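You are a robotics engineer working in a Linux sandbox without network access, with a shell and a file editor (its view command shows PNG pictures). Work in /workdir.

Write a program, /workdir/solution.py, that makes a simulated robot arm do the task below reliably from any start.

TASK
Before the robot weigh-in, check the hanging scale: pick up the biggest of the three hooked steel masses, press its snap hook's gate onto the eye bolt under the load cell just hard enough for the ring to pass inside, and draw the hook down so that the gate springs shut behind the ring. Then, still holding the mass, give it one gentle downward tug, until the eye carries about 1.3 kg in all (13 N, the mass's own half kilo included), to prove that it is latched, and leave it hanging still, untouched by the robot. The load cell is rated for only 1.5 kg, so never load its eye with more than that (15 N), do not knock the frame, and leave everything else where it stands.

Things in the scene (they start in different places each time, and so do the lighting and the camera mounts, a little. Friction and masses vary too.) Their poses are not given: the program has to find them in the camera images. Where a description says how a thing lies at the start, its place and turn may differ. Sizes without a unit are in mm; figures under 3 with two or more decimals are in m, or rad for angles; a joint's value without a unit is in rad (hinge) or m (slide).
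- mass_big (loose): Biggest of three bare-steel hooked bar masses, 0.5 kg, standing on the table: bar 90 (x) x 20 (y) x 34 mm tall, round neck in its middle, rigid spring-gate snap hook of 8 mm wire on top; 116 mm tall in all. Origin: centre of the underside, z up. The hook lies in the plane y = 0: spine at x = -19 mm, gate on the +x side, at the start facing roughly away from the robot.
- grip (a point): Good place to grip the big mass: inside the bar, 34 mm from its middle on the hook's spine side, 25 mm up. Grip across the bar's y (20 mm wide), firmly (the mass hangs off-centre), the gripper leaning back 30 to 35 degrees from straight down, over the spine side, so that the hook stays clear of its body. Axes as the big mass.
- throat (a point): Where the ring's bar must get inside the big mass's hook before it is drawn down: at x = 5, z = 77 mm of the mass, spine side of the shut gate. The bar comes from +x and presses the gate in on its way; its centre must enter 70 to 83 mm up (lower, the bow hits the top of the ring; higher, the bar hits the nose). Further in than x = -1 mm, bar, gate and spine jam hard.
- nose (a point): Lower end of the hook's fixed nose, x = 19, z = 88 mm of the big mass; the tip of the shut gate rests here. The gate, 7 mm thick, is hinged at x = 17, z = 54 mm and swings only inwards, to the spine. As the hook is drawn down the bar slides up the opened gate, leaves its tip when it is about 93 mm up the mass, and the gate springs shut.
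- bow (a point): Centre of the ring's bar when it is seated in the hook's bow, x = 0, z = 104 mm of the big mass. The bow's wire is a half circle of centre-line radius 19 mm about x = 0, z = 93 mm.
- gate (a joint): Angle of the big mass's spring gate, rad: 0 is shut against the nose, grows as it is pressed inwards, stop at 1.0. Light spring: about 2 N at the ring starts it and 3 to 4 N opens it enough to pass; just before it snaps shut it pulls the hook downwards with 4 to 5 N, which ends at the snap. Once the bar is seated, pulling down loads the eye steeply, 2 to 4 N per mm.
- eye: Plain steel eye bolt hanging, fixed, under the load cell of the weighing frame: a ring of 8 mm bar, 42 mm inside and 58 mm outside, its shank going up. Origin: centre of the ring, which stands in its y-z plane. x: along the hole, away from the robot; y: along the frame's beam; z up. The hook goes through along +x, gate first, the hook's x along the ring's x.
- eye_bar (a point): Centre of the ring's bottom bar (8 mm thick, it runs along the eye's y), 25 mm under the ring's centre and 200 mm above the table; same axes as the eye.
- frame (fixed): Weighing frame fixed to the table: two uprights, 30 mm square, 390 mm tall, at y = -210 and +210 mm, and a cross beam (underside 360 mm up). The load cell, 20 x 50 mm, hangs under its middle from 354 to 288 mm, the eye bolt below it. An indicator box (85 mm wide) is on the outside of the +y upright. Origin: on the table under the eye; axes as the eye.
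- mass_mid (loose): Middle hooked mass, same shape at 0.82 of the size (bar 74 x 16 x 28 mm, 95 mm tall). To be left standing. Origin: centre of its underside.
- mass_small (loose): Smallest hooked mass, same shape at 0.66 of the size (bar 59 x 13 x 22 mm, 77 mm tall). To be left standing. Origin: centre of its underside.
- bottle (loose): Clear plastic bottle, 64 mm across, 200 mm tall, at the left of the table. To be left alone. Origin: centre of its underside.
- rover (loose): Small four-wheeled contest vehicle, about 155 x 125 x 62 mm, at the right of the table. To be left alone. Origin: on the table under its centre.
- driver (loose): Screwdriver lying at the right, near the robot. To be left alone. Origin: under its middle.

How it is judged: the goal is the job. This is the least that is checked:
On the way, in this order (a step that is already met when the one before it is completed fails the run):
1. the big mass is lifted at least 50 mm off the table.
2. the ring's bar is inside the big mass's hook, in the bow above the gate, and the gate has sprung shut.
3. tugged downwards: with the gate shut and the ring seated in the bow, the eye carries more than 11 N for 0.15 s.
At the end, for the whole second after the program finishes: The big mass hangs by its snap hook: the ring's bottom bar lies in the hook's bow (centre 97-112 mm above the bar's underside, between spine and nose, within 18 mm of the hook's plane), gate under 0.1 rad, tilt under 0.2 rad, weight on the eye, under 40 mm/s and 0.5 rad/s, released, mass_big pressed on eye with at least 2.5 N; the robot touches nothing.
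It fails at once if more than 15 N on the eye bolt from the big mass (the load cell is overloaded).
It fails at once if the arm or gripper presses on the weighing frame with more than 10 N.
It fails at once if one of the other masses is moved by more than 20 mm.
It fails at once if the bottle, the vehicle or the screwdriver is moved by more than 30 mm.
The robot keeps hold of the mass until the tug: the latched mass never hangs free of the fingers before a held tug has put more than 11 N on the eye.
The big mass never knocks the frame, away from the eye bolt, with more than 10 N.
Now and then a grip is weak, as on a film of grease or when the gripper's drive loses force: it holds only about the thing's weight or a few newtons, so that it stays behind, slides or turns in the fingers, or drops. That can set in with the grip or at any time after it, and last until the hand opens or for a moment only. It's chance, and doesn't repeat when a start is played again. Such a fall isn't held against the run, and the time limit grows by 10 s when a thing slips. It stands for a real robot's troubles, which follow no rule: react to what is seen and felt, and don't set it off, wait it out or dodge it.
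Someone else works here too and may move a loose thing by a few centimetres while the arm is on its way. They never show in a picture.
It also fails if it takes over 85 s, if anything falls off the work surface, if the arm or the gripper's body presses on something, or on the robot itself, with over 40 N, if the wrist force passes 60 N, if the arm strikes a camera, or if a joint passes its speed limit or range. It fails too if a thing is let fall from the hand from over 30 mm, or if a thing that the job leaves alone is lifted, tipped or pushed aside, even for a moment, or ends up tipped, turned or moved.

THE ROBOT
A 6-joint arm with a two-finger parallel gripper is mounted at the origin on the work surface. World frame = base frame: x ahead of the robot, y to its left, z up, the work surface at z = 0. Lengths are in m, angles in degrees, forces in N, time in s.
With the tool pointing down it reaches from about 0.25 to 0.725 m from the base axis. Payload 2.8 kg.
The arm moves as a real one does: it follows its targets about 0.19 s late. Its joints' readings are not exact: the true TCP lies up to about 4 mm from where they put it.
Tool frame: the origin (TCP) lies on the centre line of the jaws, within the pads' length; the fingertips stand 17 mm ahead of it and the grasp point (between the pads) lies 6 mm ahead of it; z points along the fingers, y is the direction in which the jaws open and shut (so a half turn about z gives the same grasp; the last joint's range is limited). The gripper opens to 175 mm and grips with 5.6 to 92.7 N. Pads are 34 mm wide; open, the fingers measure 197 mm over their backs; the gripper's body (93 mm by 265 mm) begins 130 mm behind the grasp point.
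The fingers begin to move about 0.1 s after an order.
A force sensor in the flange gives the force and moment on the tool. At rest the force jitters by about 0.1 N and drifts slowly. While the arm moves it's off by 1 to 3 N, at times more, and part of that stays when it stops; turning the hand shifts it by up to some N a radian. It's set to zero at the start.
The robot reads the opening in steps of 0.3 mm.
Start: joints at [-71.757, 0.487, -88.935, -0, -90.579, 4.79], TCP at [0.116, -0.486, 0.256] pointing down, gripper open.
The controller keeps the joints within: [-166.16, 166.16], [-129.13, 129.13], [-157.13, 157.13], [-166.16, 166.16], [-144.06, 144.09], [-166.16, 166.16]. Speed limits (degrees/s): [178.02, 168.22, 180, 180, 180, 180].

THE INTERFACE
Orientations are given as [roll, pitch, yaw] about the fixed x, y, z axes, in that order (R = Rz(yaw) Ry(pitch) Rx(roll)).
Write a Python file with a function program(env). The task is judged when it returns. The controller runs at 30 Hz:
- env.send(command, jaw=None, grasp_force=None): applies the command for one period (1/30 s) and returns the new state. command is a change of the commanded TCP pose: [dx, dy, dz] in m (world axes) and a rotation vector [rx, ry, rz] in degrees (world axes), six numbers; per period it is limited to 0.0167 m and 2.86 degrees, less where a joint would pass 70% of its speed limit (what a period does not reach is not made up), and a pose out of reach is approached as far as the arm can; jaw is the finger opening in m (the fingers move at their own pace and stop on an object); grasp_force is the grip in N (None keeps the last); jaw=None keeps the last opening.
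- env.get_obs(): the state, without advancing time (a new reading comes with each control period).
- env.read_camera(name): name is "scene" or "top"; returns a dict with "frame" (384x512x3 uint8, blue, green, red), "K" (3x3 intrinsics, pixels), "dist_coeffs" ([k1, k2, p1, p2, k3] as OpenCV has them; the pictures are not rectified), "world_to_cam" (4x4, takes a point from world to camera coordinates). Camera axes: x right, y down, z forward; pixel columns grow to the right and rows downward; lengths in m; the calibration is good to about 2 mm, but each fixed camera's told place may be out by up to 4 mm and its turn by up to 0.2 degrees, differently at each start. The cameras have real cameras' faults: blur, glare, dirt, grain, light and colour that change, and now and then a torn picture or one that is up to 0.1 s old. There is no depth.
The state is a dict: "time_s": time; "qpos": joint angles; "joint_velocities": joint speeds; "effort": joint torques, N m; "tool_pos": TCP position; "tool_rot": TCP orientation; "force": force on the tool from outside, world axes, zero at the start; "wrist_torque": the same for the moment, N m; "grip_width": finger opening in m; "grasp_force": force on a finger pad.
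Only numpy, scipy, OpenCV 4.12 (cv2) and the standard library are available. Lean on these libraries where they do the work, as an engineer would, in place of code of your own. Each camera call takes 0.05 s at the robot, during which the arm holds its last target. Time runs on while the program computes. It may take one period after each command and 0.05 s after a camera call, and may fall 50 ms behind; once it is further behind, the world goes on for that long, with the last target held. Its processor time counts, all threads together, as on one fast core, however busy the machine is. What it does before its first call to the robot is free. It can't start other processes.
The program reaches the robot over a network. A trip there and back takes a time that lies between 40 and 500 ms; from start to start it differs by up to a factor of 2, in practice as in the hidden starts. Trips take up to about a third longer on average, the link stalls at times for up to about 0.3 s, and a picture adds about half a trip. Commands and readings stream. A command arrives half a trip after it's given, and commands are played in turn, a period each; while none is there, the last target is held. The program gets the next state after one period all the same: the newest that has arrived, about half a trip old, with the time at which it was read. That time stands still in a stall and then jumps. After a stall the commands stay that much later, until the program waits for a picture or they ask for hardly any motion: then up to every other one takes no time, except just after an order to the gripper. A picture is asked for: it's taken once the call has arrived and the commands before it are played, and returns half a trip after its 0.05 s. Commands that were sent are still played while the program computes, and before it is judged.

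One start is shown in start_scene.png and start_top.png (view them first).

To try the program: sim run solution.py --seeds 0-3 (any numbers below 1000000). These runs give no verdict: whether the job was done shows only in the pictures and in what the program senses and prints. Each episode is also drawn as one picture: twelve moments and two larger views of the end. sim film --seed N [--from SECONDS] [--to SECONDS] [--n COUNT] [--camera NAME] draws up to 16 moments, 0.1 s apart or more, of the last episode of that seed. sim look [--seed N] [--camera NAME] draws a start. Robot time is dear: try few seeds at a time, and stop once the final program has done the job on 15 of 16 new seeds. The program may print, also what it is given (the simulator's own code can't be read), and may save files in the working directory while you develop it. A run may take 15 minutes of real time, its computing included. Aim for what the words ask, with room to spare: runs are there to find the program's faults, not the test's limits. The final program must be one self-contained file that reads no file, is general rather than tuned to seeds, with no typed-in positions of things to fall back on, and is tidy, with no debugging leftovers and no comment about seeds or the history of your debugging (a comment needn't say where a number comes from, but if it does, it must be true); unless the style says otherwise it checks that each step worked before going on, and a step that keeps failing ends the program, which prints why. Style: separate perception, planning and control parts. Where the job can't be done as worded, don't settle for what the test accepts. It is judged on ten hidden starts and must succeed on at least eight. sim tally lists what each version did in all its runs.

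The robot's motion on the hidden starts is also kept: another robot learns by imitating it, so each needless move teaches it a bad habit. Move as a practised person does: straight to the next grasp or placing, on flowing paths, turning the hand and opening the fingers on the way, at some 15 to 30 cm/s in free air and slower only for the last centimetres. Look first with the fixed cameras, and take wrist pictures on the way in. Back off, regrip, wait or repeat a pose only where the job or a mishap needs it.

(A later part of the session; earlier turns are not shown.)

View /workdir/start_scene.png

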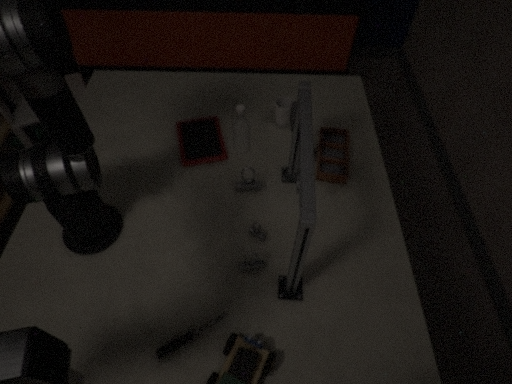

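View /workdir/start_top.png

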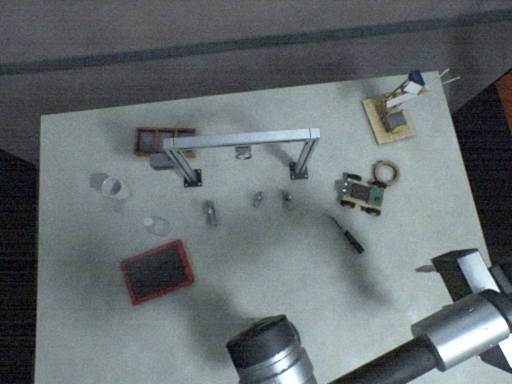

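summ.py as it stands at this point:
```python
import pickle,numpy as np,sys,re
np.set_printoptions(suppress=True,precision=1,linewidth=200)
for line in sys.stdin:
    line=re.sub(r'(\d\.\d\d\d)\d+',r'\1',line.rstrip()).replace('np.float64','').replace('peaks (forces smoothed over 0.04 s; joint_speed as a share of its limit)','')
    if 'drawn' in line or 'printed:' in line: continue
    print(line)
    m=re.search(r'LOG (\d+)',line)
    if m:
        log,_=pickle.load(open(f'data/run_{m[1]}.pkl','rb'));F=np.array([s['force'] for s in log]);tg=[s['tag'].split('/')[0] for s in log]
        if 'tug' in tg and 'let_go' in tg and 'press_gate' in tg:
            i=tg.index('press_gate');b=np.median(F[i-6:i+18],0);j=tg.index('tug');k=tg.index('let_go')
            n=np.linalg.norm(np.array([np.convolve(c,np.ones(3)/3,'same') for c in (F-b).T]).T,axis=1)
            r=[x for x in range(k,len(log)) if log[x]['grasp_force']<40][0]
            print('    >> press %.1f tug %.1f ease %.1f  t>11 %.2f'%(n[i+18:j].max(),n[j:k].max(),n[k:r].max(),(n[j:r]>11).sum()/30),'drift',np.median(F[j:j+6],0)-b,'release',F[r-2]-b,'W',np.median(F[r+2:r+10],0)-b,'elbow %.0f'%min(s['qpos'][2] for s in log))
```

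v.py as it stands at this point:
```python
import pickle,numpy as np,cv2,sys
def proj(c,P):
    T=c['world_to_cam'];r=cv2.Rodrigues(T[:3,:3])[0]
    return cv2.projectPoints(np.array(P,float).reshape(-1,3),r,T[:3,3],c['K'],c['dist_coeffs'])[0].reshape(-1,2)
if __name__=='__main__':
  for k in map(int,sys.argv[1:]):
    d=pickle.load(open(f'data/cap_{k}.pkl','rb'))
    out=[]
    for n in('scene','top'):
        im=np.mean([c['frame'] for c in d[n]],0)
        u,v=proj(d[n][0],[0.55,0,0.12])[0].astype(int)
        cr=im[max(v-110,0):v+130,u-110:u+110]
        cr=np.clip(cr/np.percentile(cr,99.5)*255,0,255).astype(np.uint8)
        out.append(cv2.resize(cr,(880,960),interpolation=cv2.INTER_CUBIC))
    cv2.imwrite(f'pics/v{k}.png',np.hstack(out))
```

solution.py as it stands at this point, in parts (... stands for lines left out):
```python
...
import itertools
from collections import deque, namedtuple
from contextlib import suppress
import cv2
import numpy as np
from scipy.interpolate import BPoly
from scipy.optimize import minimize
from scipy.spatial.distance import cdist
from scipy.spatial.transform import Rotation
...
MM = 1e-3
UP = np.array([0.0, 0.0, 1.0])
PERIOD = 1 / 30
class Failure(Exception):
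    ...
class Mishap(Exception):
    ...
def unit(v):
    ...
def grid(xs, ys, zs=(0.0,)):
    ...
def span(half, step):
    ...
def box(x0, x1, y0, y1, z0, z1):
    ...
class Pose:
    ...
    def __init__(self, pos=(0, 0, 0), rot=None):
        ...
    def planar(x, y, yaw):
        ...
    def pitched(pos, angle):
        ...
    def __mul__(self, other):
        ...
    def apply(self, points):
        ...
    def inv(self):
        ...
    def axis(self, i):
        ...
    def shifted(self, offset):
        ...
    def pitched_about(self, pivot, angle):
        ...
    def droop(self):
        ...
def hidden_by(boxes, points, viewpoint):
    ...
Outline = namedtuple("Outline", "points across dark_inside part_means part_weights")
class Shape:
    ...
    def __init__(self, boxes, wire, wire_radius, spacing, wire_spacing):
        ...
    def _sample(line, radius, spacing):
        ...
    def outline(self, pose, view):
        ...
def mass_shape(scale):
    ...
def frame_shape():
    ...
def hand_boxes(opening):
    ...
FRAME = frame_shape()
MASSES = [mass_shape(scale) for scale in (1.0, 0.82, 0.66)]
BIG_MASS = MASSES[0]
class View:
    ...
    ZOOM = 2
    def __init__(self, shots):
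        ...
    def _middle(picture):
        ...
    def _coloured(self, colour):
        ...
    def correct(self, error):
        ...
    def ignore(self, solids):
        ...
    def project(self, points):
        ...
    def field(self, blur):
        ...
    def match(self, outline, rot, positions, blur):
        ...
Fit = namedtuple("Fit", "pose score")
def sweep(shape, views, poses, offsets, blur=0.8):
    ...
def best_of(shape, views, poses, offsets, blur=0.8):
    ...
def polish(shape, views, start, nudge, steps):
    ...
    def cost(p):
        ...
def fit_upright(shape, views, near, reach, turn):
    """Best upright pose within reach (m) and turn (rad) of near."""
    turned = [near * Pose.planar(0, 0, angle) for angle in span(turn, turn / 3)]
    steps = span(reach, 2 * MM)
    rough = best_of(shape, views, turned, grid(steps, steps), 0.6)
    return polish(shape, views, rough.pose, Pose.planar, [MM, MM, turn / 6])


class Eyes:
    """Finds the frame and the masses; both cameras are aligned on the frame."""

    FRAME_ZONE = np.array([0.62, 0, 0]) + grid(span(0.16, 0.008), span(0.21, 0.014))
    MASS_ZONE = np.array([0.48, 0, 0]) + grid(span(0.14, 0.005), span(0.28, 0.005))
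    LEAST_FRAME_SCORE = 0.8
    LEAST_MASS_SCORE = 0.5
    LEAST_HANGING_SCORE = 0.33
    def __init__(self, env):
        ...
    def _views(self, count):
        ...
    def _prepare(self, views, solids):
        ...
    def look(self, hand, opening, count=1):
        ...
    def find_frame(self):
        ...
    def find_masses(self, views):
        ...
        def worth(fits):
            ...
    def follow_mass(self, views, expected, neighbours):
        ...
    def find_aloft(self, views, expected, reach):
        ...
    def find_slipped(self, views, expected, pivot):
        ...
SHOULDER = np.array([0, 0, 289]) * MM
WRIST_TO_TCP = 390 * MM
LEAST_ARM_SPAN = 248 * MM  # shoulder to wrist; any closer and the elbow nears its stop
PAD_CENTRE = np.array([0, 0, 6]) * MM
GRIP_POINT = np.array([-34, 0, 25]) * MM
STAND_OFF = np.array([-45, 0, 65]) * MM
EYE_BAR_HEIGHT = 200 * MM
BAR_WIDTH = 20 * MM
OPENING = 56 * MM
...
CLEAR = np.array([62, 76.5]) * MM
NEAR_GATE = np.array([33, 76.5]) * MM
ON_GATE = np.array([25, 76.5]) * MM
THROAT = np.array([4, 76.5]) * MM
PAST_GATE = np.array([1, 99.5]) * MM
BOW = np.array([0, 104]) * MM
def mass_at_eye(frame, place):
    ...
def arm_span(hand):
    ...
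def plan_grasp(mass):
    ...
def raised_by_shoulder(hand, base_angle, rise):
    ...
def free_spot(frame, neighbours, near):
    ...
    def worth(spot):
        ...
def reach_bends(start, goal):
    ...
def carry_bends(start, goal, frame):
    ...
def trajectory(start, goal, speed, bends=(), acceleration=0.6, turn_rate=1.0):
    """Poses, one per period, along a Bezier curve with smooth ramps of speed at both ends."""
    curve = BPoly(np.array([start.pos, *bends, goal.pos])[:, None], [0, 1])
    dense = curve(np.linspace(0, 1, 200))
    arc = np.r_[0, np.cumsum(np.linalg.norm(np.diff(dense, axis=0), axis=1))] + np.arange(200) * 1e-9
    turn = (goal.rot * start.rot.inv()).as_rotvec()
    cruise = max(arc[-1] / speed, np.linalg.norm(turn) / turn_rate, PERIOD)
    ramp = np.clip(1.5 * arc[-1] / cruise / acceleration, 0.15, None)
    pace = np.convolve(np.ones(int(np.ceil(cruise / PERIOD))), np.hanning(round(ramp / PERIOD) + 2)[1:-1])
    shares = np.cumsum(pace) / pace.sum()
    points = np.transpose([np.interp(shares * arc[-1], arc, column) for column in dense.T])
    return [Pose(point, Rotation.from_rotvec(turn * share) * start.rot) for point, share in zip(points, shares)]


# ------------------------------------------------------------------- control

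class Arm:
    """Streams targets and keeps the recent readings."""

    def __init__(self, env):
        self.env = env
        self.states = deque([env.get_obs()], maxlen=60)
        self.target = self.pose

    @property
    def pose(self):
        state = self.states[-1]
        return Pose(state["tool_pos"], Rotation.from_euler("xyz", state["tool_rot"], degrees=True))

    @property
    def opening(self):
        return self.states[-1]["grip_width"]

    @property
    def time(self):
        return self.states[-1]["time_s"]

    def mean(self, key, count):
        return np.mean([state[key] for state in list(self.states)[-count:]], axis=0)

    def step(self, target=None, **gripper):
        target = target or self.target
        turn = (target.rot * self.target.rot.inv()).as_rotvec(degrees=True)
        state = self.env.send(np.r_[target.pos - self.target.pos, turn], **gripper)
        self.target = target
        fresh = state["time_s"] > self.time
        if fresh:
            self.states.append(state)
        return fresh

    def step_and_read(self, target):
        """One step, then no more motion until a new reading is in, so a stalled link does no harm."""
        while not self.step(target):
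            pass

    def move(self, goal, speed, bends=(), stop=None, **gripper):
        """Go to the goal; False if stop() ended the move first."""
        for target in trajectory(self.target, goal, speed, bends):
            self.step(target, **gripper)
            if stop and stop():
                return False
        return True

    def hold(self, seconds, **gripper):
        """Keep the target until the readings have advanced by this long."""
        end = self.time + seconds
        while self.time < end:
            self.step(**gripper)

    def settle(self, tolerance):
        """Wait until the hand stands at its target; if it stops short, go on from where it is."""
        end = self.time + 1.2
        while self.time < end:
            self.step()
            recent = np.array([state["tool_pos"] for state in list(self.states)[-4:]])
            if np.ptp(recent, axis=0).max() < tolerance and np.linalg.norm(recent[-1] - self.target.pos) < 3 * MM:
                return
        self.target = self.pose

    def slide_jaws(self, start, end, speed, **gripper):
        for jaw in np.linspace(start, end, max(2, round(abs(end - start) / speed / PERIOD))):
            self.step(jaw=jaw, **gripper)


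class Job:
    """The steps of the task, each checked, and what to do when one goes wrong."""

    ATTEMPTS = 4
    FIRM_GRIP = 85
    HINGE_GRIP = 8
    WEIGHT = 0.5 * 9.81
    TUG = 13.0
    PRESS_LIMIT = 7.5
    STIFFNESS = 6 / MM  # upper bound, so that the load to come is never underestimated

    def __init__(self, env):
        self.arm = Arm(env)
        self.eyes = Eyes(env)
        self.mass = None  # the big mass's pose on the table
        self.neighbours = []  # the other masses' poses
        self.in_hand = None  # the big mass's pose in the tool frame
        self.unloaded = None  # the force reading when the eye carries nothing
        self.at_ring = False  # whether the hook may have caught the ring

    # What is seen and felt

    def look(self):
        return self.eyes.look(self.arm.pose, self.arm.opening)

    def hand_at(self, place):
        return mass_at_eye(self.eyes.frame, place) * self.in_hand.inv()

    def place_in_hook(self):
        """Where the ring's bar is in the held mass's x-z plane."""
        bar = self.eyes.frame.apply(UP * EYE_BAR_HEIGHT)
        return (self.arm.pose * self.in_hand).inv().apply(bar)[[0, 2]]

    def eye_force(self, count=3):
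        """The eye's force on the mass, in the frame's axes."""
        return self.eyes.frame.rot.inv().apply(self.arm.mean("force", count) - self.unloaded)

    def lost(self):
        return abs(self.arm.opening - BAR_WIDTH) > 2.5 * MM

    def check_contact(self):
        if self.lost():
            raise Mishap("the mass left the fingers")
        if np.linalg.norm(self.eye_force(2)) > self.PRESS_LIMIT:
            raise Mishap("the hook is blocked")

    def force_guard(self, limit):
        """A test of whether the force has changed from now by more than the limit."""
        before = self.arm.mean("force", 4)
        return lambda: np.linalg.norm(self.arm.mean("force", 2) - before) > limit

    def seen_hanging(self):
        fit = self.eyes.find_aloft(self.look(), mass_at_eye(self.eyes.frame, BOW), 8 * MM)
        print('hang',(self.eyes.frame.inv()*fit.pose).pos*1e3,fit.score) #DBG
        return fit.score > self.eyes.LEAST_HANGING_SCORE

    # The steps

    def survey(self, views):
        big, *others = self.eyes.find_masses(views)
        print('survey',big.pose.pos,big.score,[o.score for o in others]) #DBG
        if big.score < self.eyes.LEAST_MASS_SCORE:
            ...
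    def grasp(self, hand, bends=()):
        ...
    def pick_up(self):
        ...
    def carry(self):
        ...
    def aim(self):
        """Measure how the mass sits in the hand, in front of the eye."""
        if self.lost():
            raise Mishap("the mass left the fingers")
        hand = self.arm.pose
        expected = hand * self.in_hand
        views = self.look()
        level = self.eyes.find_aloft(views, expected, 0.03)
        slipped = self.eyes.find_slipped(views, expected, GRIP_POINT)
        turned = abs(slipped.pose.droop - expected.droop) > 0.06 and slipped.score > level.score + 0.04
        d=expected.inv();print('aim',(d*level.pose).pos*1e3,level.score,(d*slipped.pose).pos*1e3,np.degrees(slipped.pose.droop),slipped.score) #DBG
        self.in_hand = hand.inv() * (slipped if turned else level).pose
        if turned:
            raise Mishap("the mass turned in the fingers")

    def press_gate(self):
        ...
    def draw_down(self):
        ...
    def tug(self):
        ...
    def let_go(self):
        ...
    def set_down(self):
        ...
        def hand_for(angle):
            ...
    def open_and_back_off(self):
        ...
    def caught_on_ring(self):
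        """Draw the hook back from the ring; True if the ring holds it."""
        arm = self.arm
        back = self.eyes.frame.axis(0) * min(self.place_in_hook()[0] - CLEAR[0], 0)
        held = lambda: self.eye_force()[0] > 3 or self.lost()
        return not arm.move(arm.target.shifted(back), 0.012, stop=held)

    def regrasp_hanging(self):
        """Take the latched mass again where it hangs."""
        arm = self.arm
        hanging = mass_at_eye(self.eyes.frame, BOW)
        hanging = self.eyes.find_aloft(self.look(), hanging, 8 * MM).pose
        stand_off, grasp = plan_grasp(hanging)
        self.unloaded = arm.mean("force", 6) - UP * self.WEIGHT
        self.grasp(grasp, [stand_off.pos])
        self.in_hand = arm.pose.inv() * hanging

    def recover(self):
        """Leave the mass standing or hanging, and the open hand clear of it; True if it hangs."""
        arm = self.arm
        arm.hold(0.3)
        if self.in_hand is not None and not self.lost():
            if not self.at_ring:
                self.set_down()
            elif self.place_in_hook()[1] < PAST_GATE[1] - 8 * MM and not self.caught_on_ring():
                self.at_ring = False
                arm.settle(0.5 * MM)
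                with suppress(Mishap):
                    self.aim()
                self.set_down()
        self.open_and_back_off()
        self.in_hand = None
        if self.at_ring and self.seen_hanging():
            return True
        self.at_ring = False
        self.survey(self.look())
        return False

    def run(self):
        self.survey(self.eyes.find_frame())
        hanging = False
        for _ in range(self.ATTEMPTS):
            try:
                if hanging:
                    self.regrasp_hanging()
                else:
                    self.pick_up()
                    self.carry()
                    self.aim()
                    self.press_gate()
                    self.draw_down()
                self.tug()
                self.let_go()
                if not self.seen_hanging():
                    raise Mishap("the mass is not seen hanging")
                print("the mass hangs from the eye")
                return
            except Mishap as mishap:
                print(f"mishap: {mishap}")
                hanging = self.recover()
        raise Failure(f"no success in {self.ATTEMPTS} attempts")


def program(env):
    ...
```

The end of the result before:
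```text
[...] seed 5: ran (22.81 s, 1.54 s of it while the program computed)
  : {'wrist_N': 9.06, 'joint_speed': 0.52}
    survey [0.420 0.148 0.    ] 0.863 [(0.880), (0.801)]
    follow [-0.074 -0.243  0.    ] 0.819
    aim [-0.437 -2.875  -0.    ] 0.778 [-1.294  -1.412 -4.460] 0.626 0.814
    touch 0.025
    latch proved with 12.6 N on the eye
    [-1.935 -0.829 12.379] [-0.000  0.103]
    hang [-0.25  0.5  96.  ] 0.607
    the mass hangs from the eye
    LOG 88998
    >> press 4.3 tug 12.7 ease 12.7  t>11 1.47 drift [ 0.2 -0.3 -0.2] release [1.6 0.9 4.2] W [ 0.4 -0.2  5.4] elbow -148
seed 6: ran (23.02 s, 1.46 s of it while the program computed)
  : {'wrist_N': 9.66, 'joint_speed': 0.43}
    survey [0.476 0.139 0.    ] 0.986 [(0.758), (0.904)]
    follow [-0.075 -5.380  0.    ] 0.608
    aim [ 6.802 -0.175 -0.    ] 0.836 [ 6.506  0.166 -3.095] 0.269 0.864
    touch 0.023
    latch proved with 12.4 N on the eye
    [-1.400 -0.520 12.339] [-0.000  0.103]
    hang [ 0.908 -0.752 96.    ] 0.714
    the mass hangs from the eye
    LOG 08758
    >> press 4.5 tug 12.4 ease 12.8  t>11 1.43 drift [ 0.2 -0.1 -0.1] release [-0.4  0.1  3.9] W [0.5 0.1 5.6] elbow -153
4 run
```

```bash
cd /workdir; cat > burst.py <<'E'
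_p0=program
def program(env):
    _p0(env)
    for i in range(14):
        env.read_camera('top');env.read_camera('scene')
E
cat solution.py burst.py wrap.py > dev.py; sim run dev.py --seeds 2,7 | python3 summ.py; python3 plot.py 08758,88998 12
cat > sw.py <<'E'
import pickle,numpy as np,cv2,sys
from v import proj
np.set_printoptions(suppress=True,precision=1,linewidth=200)
o=[]
for key in sys.argv[1:]:
  log,pics=pickle.load(open(f'data/run_{key}.pkl','rb'))
  s=[s for s in log if s['tag'].startswith('tug')][-1]
  for n in('top','scene'):
    c=[p[2] for p in pics if p[0]==len(log) and p[1]==n];u,v=proj(c[0],s['tool_pos']+[.037,0,0])[0]
    cr=[cv2.getRectSubPix(x['frame'].mean(2).astype(np.float32),(40,40),(u,v)) for x in c];cr=[x/x.mean() for x in cr]
    m=np.mean(cr,0)
    o.append(np.hstack([m*128]+[128+(x-m)*500 for x in cr[-14:]]))
cv2.imwrite('pics/a.png',cv2.resize(np.vstack(o).clip(0,255).astype(np.uint8),None,fx=3.2,fy=3.2,interpolation=cv2.INTER_CUBIC))
E
python3 sw.py 37923 59705
```

View /workdir/pics/a.png

View /workdir/pics/l.png

```text
seed 2: ran (26.79 s, 1.53 s of it while the program computed)
  : {'wrist_N': 8.68, 'joint_speed': 0.41}; upsets: ['mass_big was moved 19 mm at 5.2 s']
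    survey [0.489 0.198 0.    ] 0.817 [(0.743), (0.843)]
    follow [16.307 -7.885   0.    ] 0.785
    aim [ 0.804 -4.753 -0.    ] 0.676 [ 0.166 -5.738  3.655 ] 0.199 0.716
    touch 0.024
    latch proved with 12.8 N on the eye
    [-2.945 -2.106 12.277] [-0.000  0.103]
    hang [-3.312  1.375  96.    ] 0.490
    the mass hangs from the eye
    LOG 37923
    >> press 4.5 tug 13.1 ease 13.2  t>11 1.70 drift [ 0.3 -0.   0. ] release [-0.1 -1.   6.2] W [0.1 0.3 4.4] elbow -138
seed 7: ran (25.74 s, 1.58 s of it while the program computed)
  : {'wrist_N': 8.87, 'joint_speed': 0.47}
    survey [ 0.485 -0.189  0.    ] 0.783 [(0.709), (0.894)]
    follow [1.250 0.395 0.    ] 0.730
    aim [ 4.691 -2.898  0.    ] 0.528 [ 0.446 -2.428 -2.937] 3.222 0.575
    touch 0.025
    latch proved with 12.6 N on the eye
    [-1.746  -1.497 12.423] [0.000 0.102]
    hang [ 1.289  0.698 96.    ] 0.521
    the mass hangs from the eye
    LOG 59705
    >> press 4.3 tug 12.7 ease 12.6  t>11 1.47 drift [-0.  -0.1  0.2] release [-0.   1.1  3.9] W [0.1 0.  5.1] elbow -141
2 run
```

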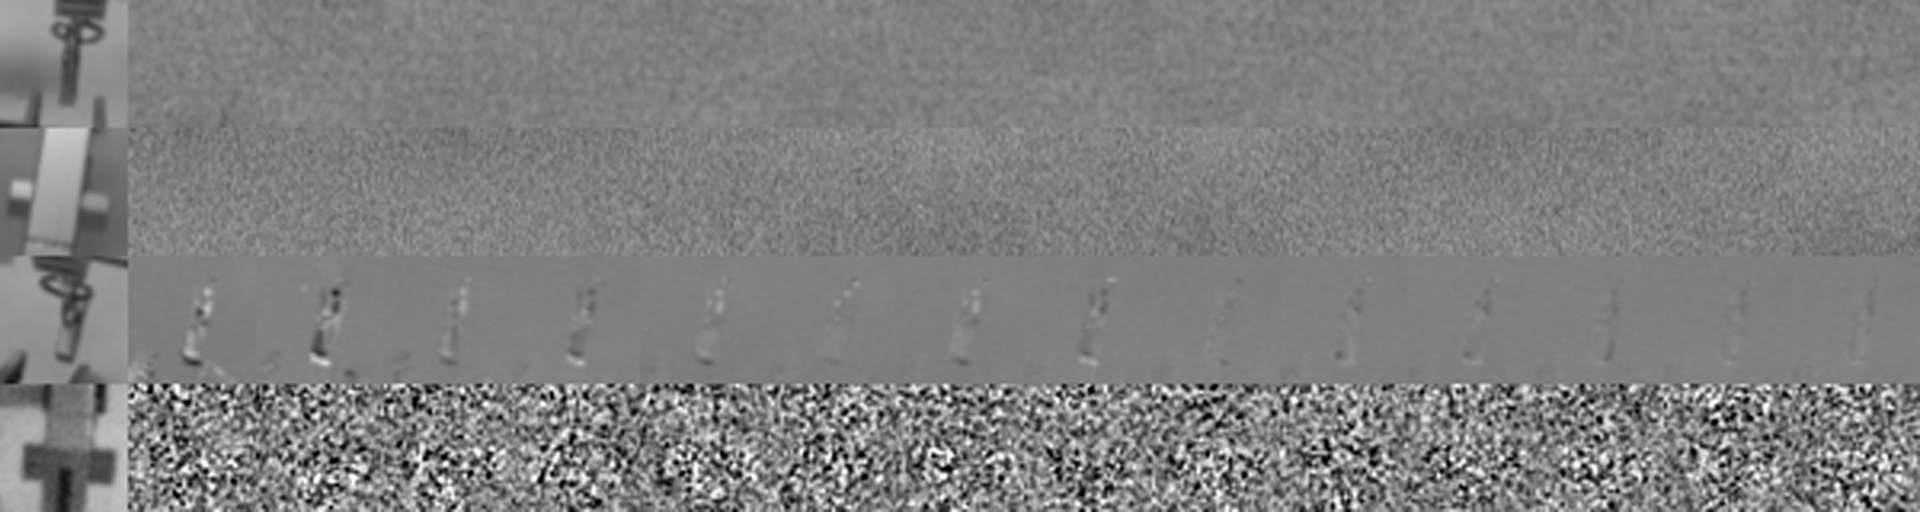

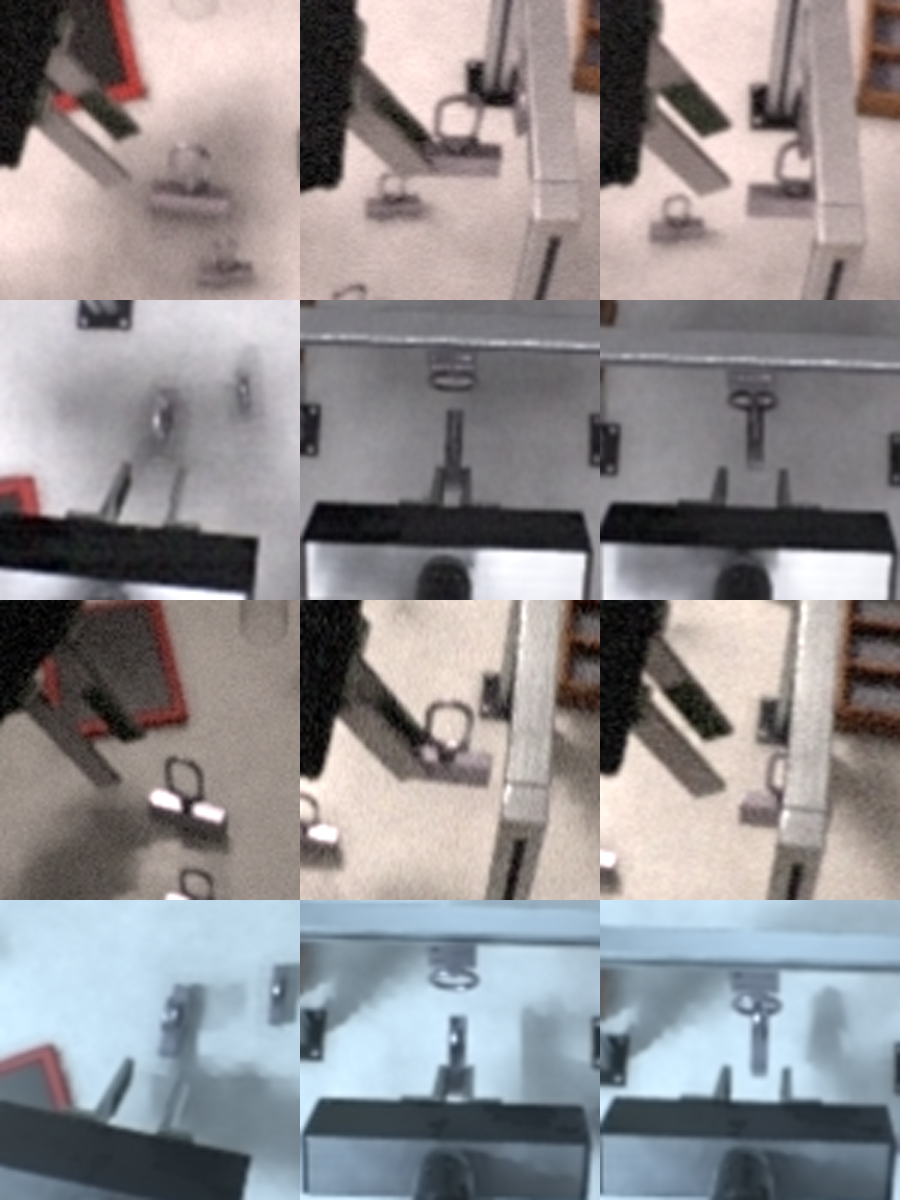

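```bash
cd /workdir; python3 - <<'E'
s=open('solution.py').read()
def rep(a,b):
    global s
    assert s.count(a)==1,a
    s=s.replace(a,b)
rep("LEAST_MASS_SCORE = 0.5","LEAST_MASS_SCORE = 0.42")
rep("> 0.06 and slipped.score > level.score + 0.04","> 0.08 and slipped.score > level.score + 0.06")
rep('''        return fit.score > self.eyes.LEAST_HANGING_SCORE
''','''        return fit.score > self.eyes.LEAST_HANGING_SCORE
''')
i=s.index("    def seen_hanging");j=s.index("    # The steps")
s=s[:i]+'''    def watch_hanging(self):
        """The mass's pose under the eye once its swing has died down; None if it is not there."""
        fits = []
        while len(fits) < 10:
            fits.append(self.eyes.find_aloft(self.look(), mass_at_eye(self.eyes.frame, BOW), 8 * MM))
            print('hang',(self.eyes.frame.inv()*fits[-1].pose).pos*1e3,fits[-1].score) #DBG
            if len(fits) >= 3 and np.ptp([fit.pose.pos for fit in fits[-3:]], axis=0).max() < 3 * MM:
                break
        best = max(fits[-3:], key=lambda fit: fit.score)
        return best.pose if best.score > self.eyes.LEAST_HANGING_SCORE else None

'''+s[j:]
rep('''    def regrasp_hanging(self):''','''    def regrasp(self, hanging):''')
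rep('''        hanging = mass_at_eye(self.eyes.frame, BOW)
        hanging = self.eyes.find_aloft(self.look(), hanging, 8 * MM).pose
''','')
rep("self.regrasp_hanging()","self.regrasp(hanging)")
rep('''        if self.at_ring and self.seen_hanging():
            return True
        self.at_ring = False
        self.survey(self.look())
        return False
''','''        hanging = self.watch_hanging() if self.at_ring else None
        if not hanging:
            self.at_ring = False
            self.survey(self.look())
        return hanging
''')
rep("True if it hangs.","its pose if it hangs.")
rep("hanging = False","hanging = None")
rep("self.seen_hanging()","self.watch_hanging()")
open('solution.py','w').write(s)
E
cat solution.py wrap.py > dev.py; sim run dev.py --seeds 8-19 | python3 summ.py
```

```text
seed 8: ran (24.37 s, 1.48 s of it while the program computed)
  : {'wrist_N': 8.95, 'joint_speed': 0.42}; upsets: ['mass_big was moved 16 mm at 5.2 s']
    survey [0.488 0.179 0.    ] 0.712 [(0.592), (0.789)]
    follow [ 7.788 24.915  0.    ] 0.733
    aim [-2.024 -8.845  0.    ] 0.663 [ 0.098 -3.255  -5.880] -0.100 0.646
    touch 0.025
    latch proved with 12.7 N on the eye
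    [-2.607  -0.722 12.368 ] [-0.000  0.103]
    hang [-0.062  0.218 96.    ] 0.672
    hang [-0.148  0.078 96.    ] 0.666
    hang [ 1. -0. 96.] 0.663
    the mass hangs from the eye
    LOG 99255
    >> press 4.5 tug 12.9 ease 13.0  t>11 1.90 drift [0.2 0.  0.2] release [ 0.4 -1.4  8.1] W [-0.2 -0.1  3.8] elbow -140
seed 9: ran (23.62 s, 1.51 s of it while the program computed)
  : {'wrist_N': 9.72, 'joint_speed': 0.28}; upsets: ['mass_big was moved 22 mm at 4.7 s']
    survey [0.469 0.032 0.    ] 0.852 [(0.871), (0.669)]
    follow [-19.431 -11.055   0.    ] 0.820
    aim [ 0.398 -1.441  0.    ] 0.739 [ 0.026 -1.740  1.136 ] 0.103 0.740
    touch 0.024
    latch proved with 13.1 N on the eye
    [-2.258 -0.807 12.921] [-0.      0.103]
    hang [-0.343 -0.609 96.    ] 0.684
    hang [-0.375  -0.687 96.    ] 0.671
    hang [-0.351 -0.691 96.    ] 0.673
    the mass hangs from the eye
    LOG 99278
    >> press 4.5 tug 13.2 ease 13.3  t>11 1.23 drift [ 0.2 -0.   0.5] release [ 0.5 -0.2  1.4] W [0.6 0.  6. ] elbow -152
seed 10: ran (31.03 s, 2.38 s of it while the program computed)
  : {'wrist_N': 9.01, 'joint_speed': 0.39}
    survey [0.444 0.127 0.    ] 0.908 [(0.772), (0.610)]
    follow [ 0.179 -0.325  0.    ] 0.855
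    mishap: the mass left the fingers
    survey [0.443 0.121 0.    ] 0.947 [(0.750), (0.749)]
    follow [ 0.533 -1.669  0.    ] 0.854
    aim [-0.077 -3.482  0.    ] 0.868 [-1.057  -3.873  3.798] 0.928 0.896
    touch 0.024
    latch proved with 12.5 N on the eye
    [-2.043 -0.979 12.323 ] [-0.000  0.103]
    hang [ 0.727 -0.610 96.    ] 0.648
    hang [ 0.744 -0.807 96.    ] 0.648
    hang [ 0.656 -0.609 96.    ] 0.655
    the mass hangs from the eye
    LOG 06590
    >> press 4.3 tug 12.6 ease 12.8  t>11 1.60 drift [ 0.4 -0.2  0.3] release [ 0.7 -0.6  6.1] W [ 0.4 -0.   5. ] elbow -154
seed 11: ran (24.18 s, 1.57 s of it while the program computed)
  : {'wrist_N': 9.19, 'joint_speed': 0.34}
    survey [ 0.474 -0.187  0.    ] 0.818 [(0.721), (0.806)]
    follow [1.017 7.966 0.    ] 0.570
    aim [ 2.546 -5.656  0.    ] 0.572 [-0.167 -5.843  0.789] 2.012 0.584
    touch 0.024
    latch proved with 12.6 N on the eye
    [ 1.136 -1.567 12.463] [-0.000  0.104]
    hang [ 1.059  2.878 96.    ] 0.583
    hang [ 0.898  2.793  96.    ] 0.573
    hang [ 1.078  2.679 96.    ] 0.575
    the mass hangs from the eye
    LOG 20859
    >> press 4.9 tug 13.2 ease 12.9  t>11 1.93 drift [ 0.5 -0.1  0.3] release [ 0.  -0.7  4.8] W [ 0.5 -0.4  4.8] elbow -150
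seed 12: ran (22.37 s, 1.48 s of it while the program computed)
  : {'wrist_N': 8.77, 'joint_speed': 0.41}
    survey [0.489 0.020 0.    ] 0.649 [(0.660), (0.676)]
    follow [0.247 0.478 0.    ] 0.637
    aim [ 1.142 -3.105  0.    ] 0.458 [ 1.826 -3.454  1.758] -0.859 0.469
    touch 0.024
    latch proved with 12.7 N on the eye
    [-1.447 -2.003 12.423] [0.000 0.104]
    hang [ 0.125  -1.437 96.    ] 0.533
    hang [-0.562 -2.031 96.    ] 0.531
    hang [-0.062 -1.781 96.    ] 0.520
    the mass hangs from the eye
    LOG 17828
    >> press 4.8 tug 12.8 ease 13.0  t>11 1.60 drift [ 0.  -0.  -0.2] release [0.1 0.9 5.3] W [ 0.2 -0.   4.4] elbow -152
seed 13: ran (23.21 s, 1.43 s of it while the program computed)
  : {'wrist_N': 10.14, 'joint_speed': 0.45}; upsets: ['mass_big was moved 32 mm at 4.1 s']
    survey [0.465 0.045 0.    ] 0.818 [(0.780), (0.687)]
    follow [-17.554 -27.433   0.    ] 0.812
    aim [-0.641 -2.731   0.    ] 0.798 [-0.565 -2.412 -0.900] -0.030 0.799
    touch 0.024
    latch proved with 12.9 N on the eye
    [-1.348 -1.472 12.733 ] [-0.      0.103]
    hang [ 0.125   0.562 96.    ] 0.596
    hang [-0.239  0.310 96.    ] 0.584
    hang [ 0.156  0.437 96.    ] 0.590
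    the mass hangs from the eye
    LOG 51021
    >> press 4.6 tug 13.0 ease 12.9  t>11 1.30 drift [ 0.3 -0.2 -0.1] release [1.2 0.1 2. ] W [ 0.2 -0.1  5.8] elbow -156
seed 14: ran (23.62 s, 1.49 s of it while the program computed)
  : {'wrist_N': 8.5, 'joint_speed': 0.36}
    survey [0.522 0.187 0.    ] 0.917 [(0.791), (0.825)]
    follow [-0.195 -0.089  0.   ] 0.853
    aim [-0.054  0.628 -0.    ] 0.749 [ 0.254  0.448 -3.554 ] 0.011 0.759
    touch 0.025
    latch proved with 12.2 N on the eye
    [-1.723 -0.201 12.092] [-0.000  0.103]
    hang [-0.710  0.238 96.    ] 0.732
    hang [-1.312  0.375  96.    ] 0.729
    hang [-0.695  0.308 96.    ] 0.733
    the mass hangs from the eye
    LOG 72728
    >> press 4.3 tug 12.4 ease 12.7  t>11 1.70 drift [ 0.3 -0.1  0.1] release [ 1.1 -1.3  5.7] W [0.5 0.1 4.1] elbow -145
seed 15: ran (23.72 s, 1.47 s of it while the program computed)
  : {'wrist_N': 9.23, 'joint_speed': 0.4}
    survey [0.499 0.200 0.    ] 0.813 [(0.668), (0.607)]
    follow [0.536 0.179 0.    ] 0.776
    aim [-0.994 -1.769  0.    ] 0.662 [ 0.341 -1.041 -2.058] -0.933 0.671
    touch 0.024
    latch proved with 12.6 N on the eye
    [-2.007 -0.475 12.410] [-0.000  0.103]
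    hang [ 1.659  0.469 96.    ] 0.475
    hang [ 1.25  0.5  96.  ] 0.476
    hang [ 1.398  0.418  96.    ] 0.472
    the mass hangs from the eye
    LOG 86025
    >> press 4.4 tug 12.8 ease 12.7  t>11 1.40 drift [ 0.4  0.3 -0.2] release [1.2 0.4 4.6] W [0.5 0.4 5. ] elbow -142
seed 16: ran (23.58 s, 1.49 s of it while the program computed)
  : {'wrist_N': 8.34, 'joint_speed': 0.34}; upsets: ['mass_big was moved 20 mm at 4.3 s']
    survey [ 0.507 -0.000  0.    ] 0.790 [(0.693), (0.810)]
    follow [19.341 -4.030  0.    ] 0.788
    aim [2. 0. 0.] 0.560 [ 3.257  0.424 -2.733] -0.969 0.577
    touch 0.024
    latch proved with 12.7 N on the eye
    [-1.114  1.152 12.553] [-0.000  0.104]
    hang [ 0.429 -2.765 96.    ] 0.606
    hang [ 0.492 -2.095 96.    ] 0.588
    hang [ 0.148 -2.150 96.    ] 0.592
    the mass hangs from the eye
    LOG 42001
    >> press 4.4 tug 12.7 ease 12.8  t>11 1.63 drift [ 0.2 -0.1 -0. ] release [-0.2  2.   6. ] W [0.5 0.5 4.4] elbow -147
seed 17: ran (21.49 s, 1.34 s of it while the program computed)
  : {'wrist_N': 9.86, 'joint_speed': 0.35}
    survey [ 0.515 -0.119  0.    ] 0.855 [(0.847), (0.927)]
    follow [ 0.085 -0.058  0.    ] 0.795
    aim [ 0.679 -0.921 -0.    ] 0.832 [-0.101 -1.225  1.544] 0.656 0.838
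    touch 0.025
    latch proved with 12.6 N on the eye
    [-1.996  0.122 12.485] [-0.000  0.104]
    hang [-0.529 -1.285 96.    ] 0.713
    hang [-1. -1. 96.] 0.720
    hang [-1. -1. 96.] 0.705
    the mass hangs from the eye
    LOG 24573
    >> press 4.4 tug 12.8 ease 13.0  t>11 1.13 drift [ 0.4  0.2 -0.1] release [1.  0.6 4.1] W [0.3 0.5 5.7] elbow -143
seed 18: ran (22.5 s, 1.46 s of it while the program computed)
  : {'wrist_N': 23.38, 'joint_speed': 0.32}; upsets: ['mass_big was moved 35 mm at 4.1 s']
    survey [ 0.479 -0.086  0.    ] 0.775 [(0.762), (0.845)]
    follow [32.418 23.617  0.    ] 0.602
    aim [ 1.152 -1.045  0.    ] 0.701 [ 1.553 -1.114 -0.341] -0.464 0.703
    touch 0.024
    latch proved with 12.8 N on the eye
    [-0.497 -0.785  12.786] [-0.      0.104]
    hang [ 0.449  1.240 96.    ] 0.557
    hang [-0.039  1.449 96.    ] 0.567
    hang [ 0.037  1.323 96.    ] 0.565
    the mass hangs from the eye
    LOG 20345
    >> press 4.4 tug 13.0 ease 12.9  t>11 1.43 drift [ 0.3 -0.2  0.2] release [1.1 0.7 3.9] W [ 0.3 -0.3  5.8] elbow -151
seed 19: ran (22.66 s, 1.42 s of it while the program computed)
  : {'wrist_N': 9.59, 'joint_speed': 0.36}
    survey [0.469 0.031 0.    ] 0.836 [(0.769), (0.640)]
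    follow [ 0.733 -0.053   0.    ] 0.812
    aim [0.593 0.062 0.    ] 0.538 [ 0.556 -0.033  0.456] -0.260 0.540
    touch 0.024
    latch proved with 12.7 N on the eye
    [-1.278 -1.500 12.538] [-0.000  0.104]
    hang [-1.031 -0.890 96.    ] 0.476
    hang [-1.375 -1.125 96.   ] 0.491
    hang [ 1.191 -1.398 96.    ] 0.451
    the mass hangs from the eye
    LOG 50423
    >> press 4.6 tug 12.8 ease 13.2  t>11 1.20 drift [0.1 0.2 0.2] release [0.8 0.1 3.9] W [0.1 0.  5.7] elbow -154
12 run
```

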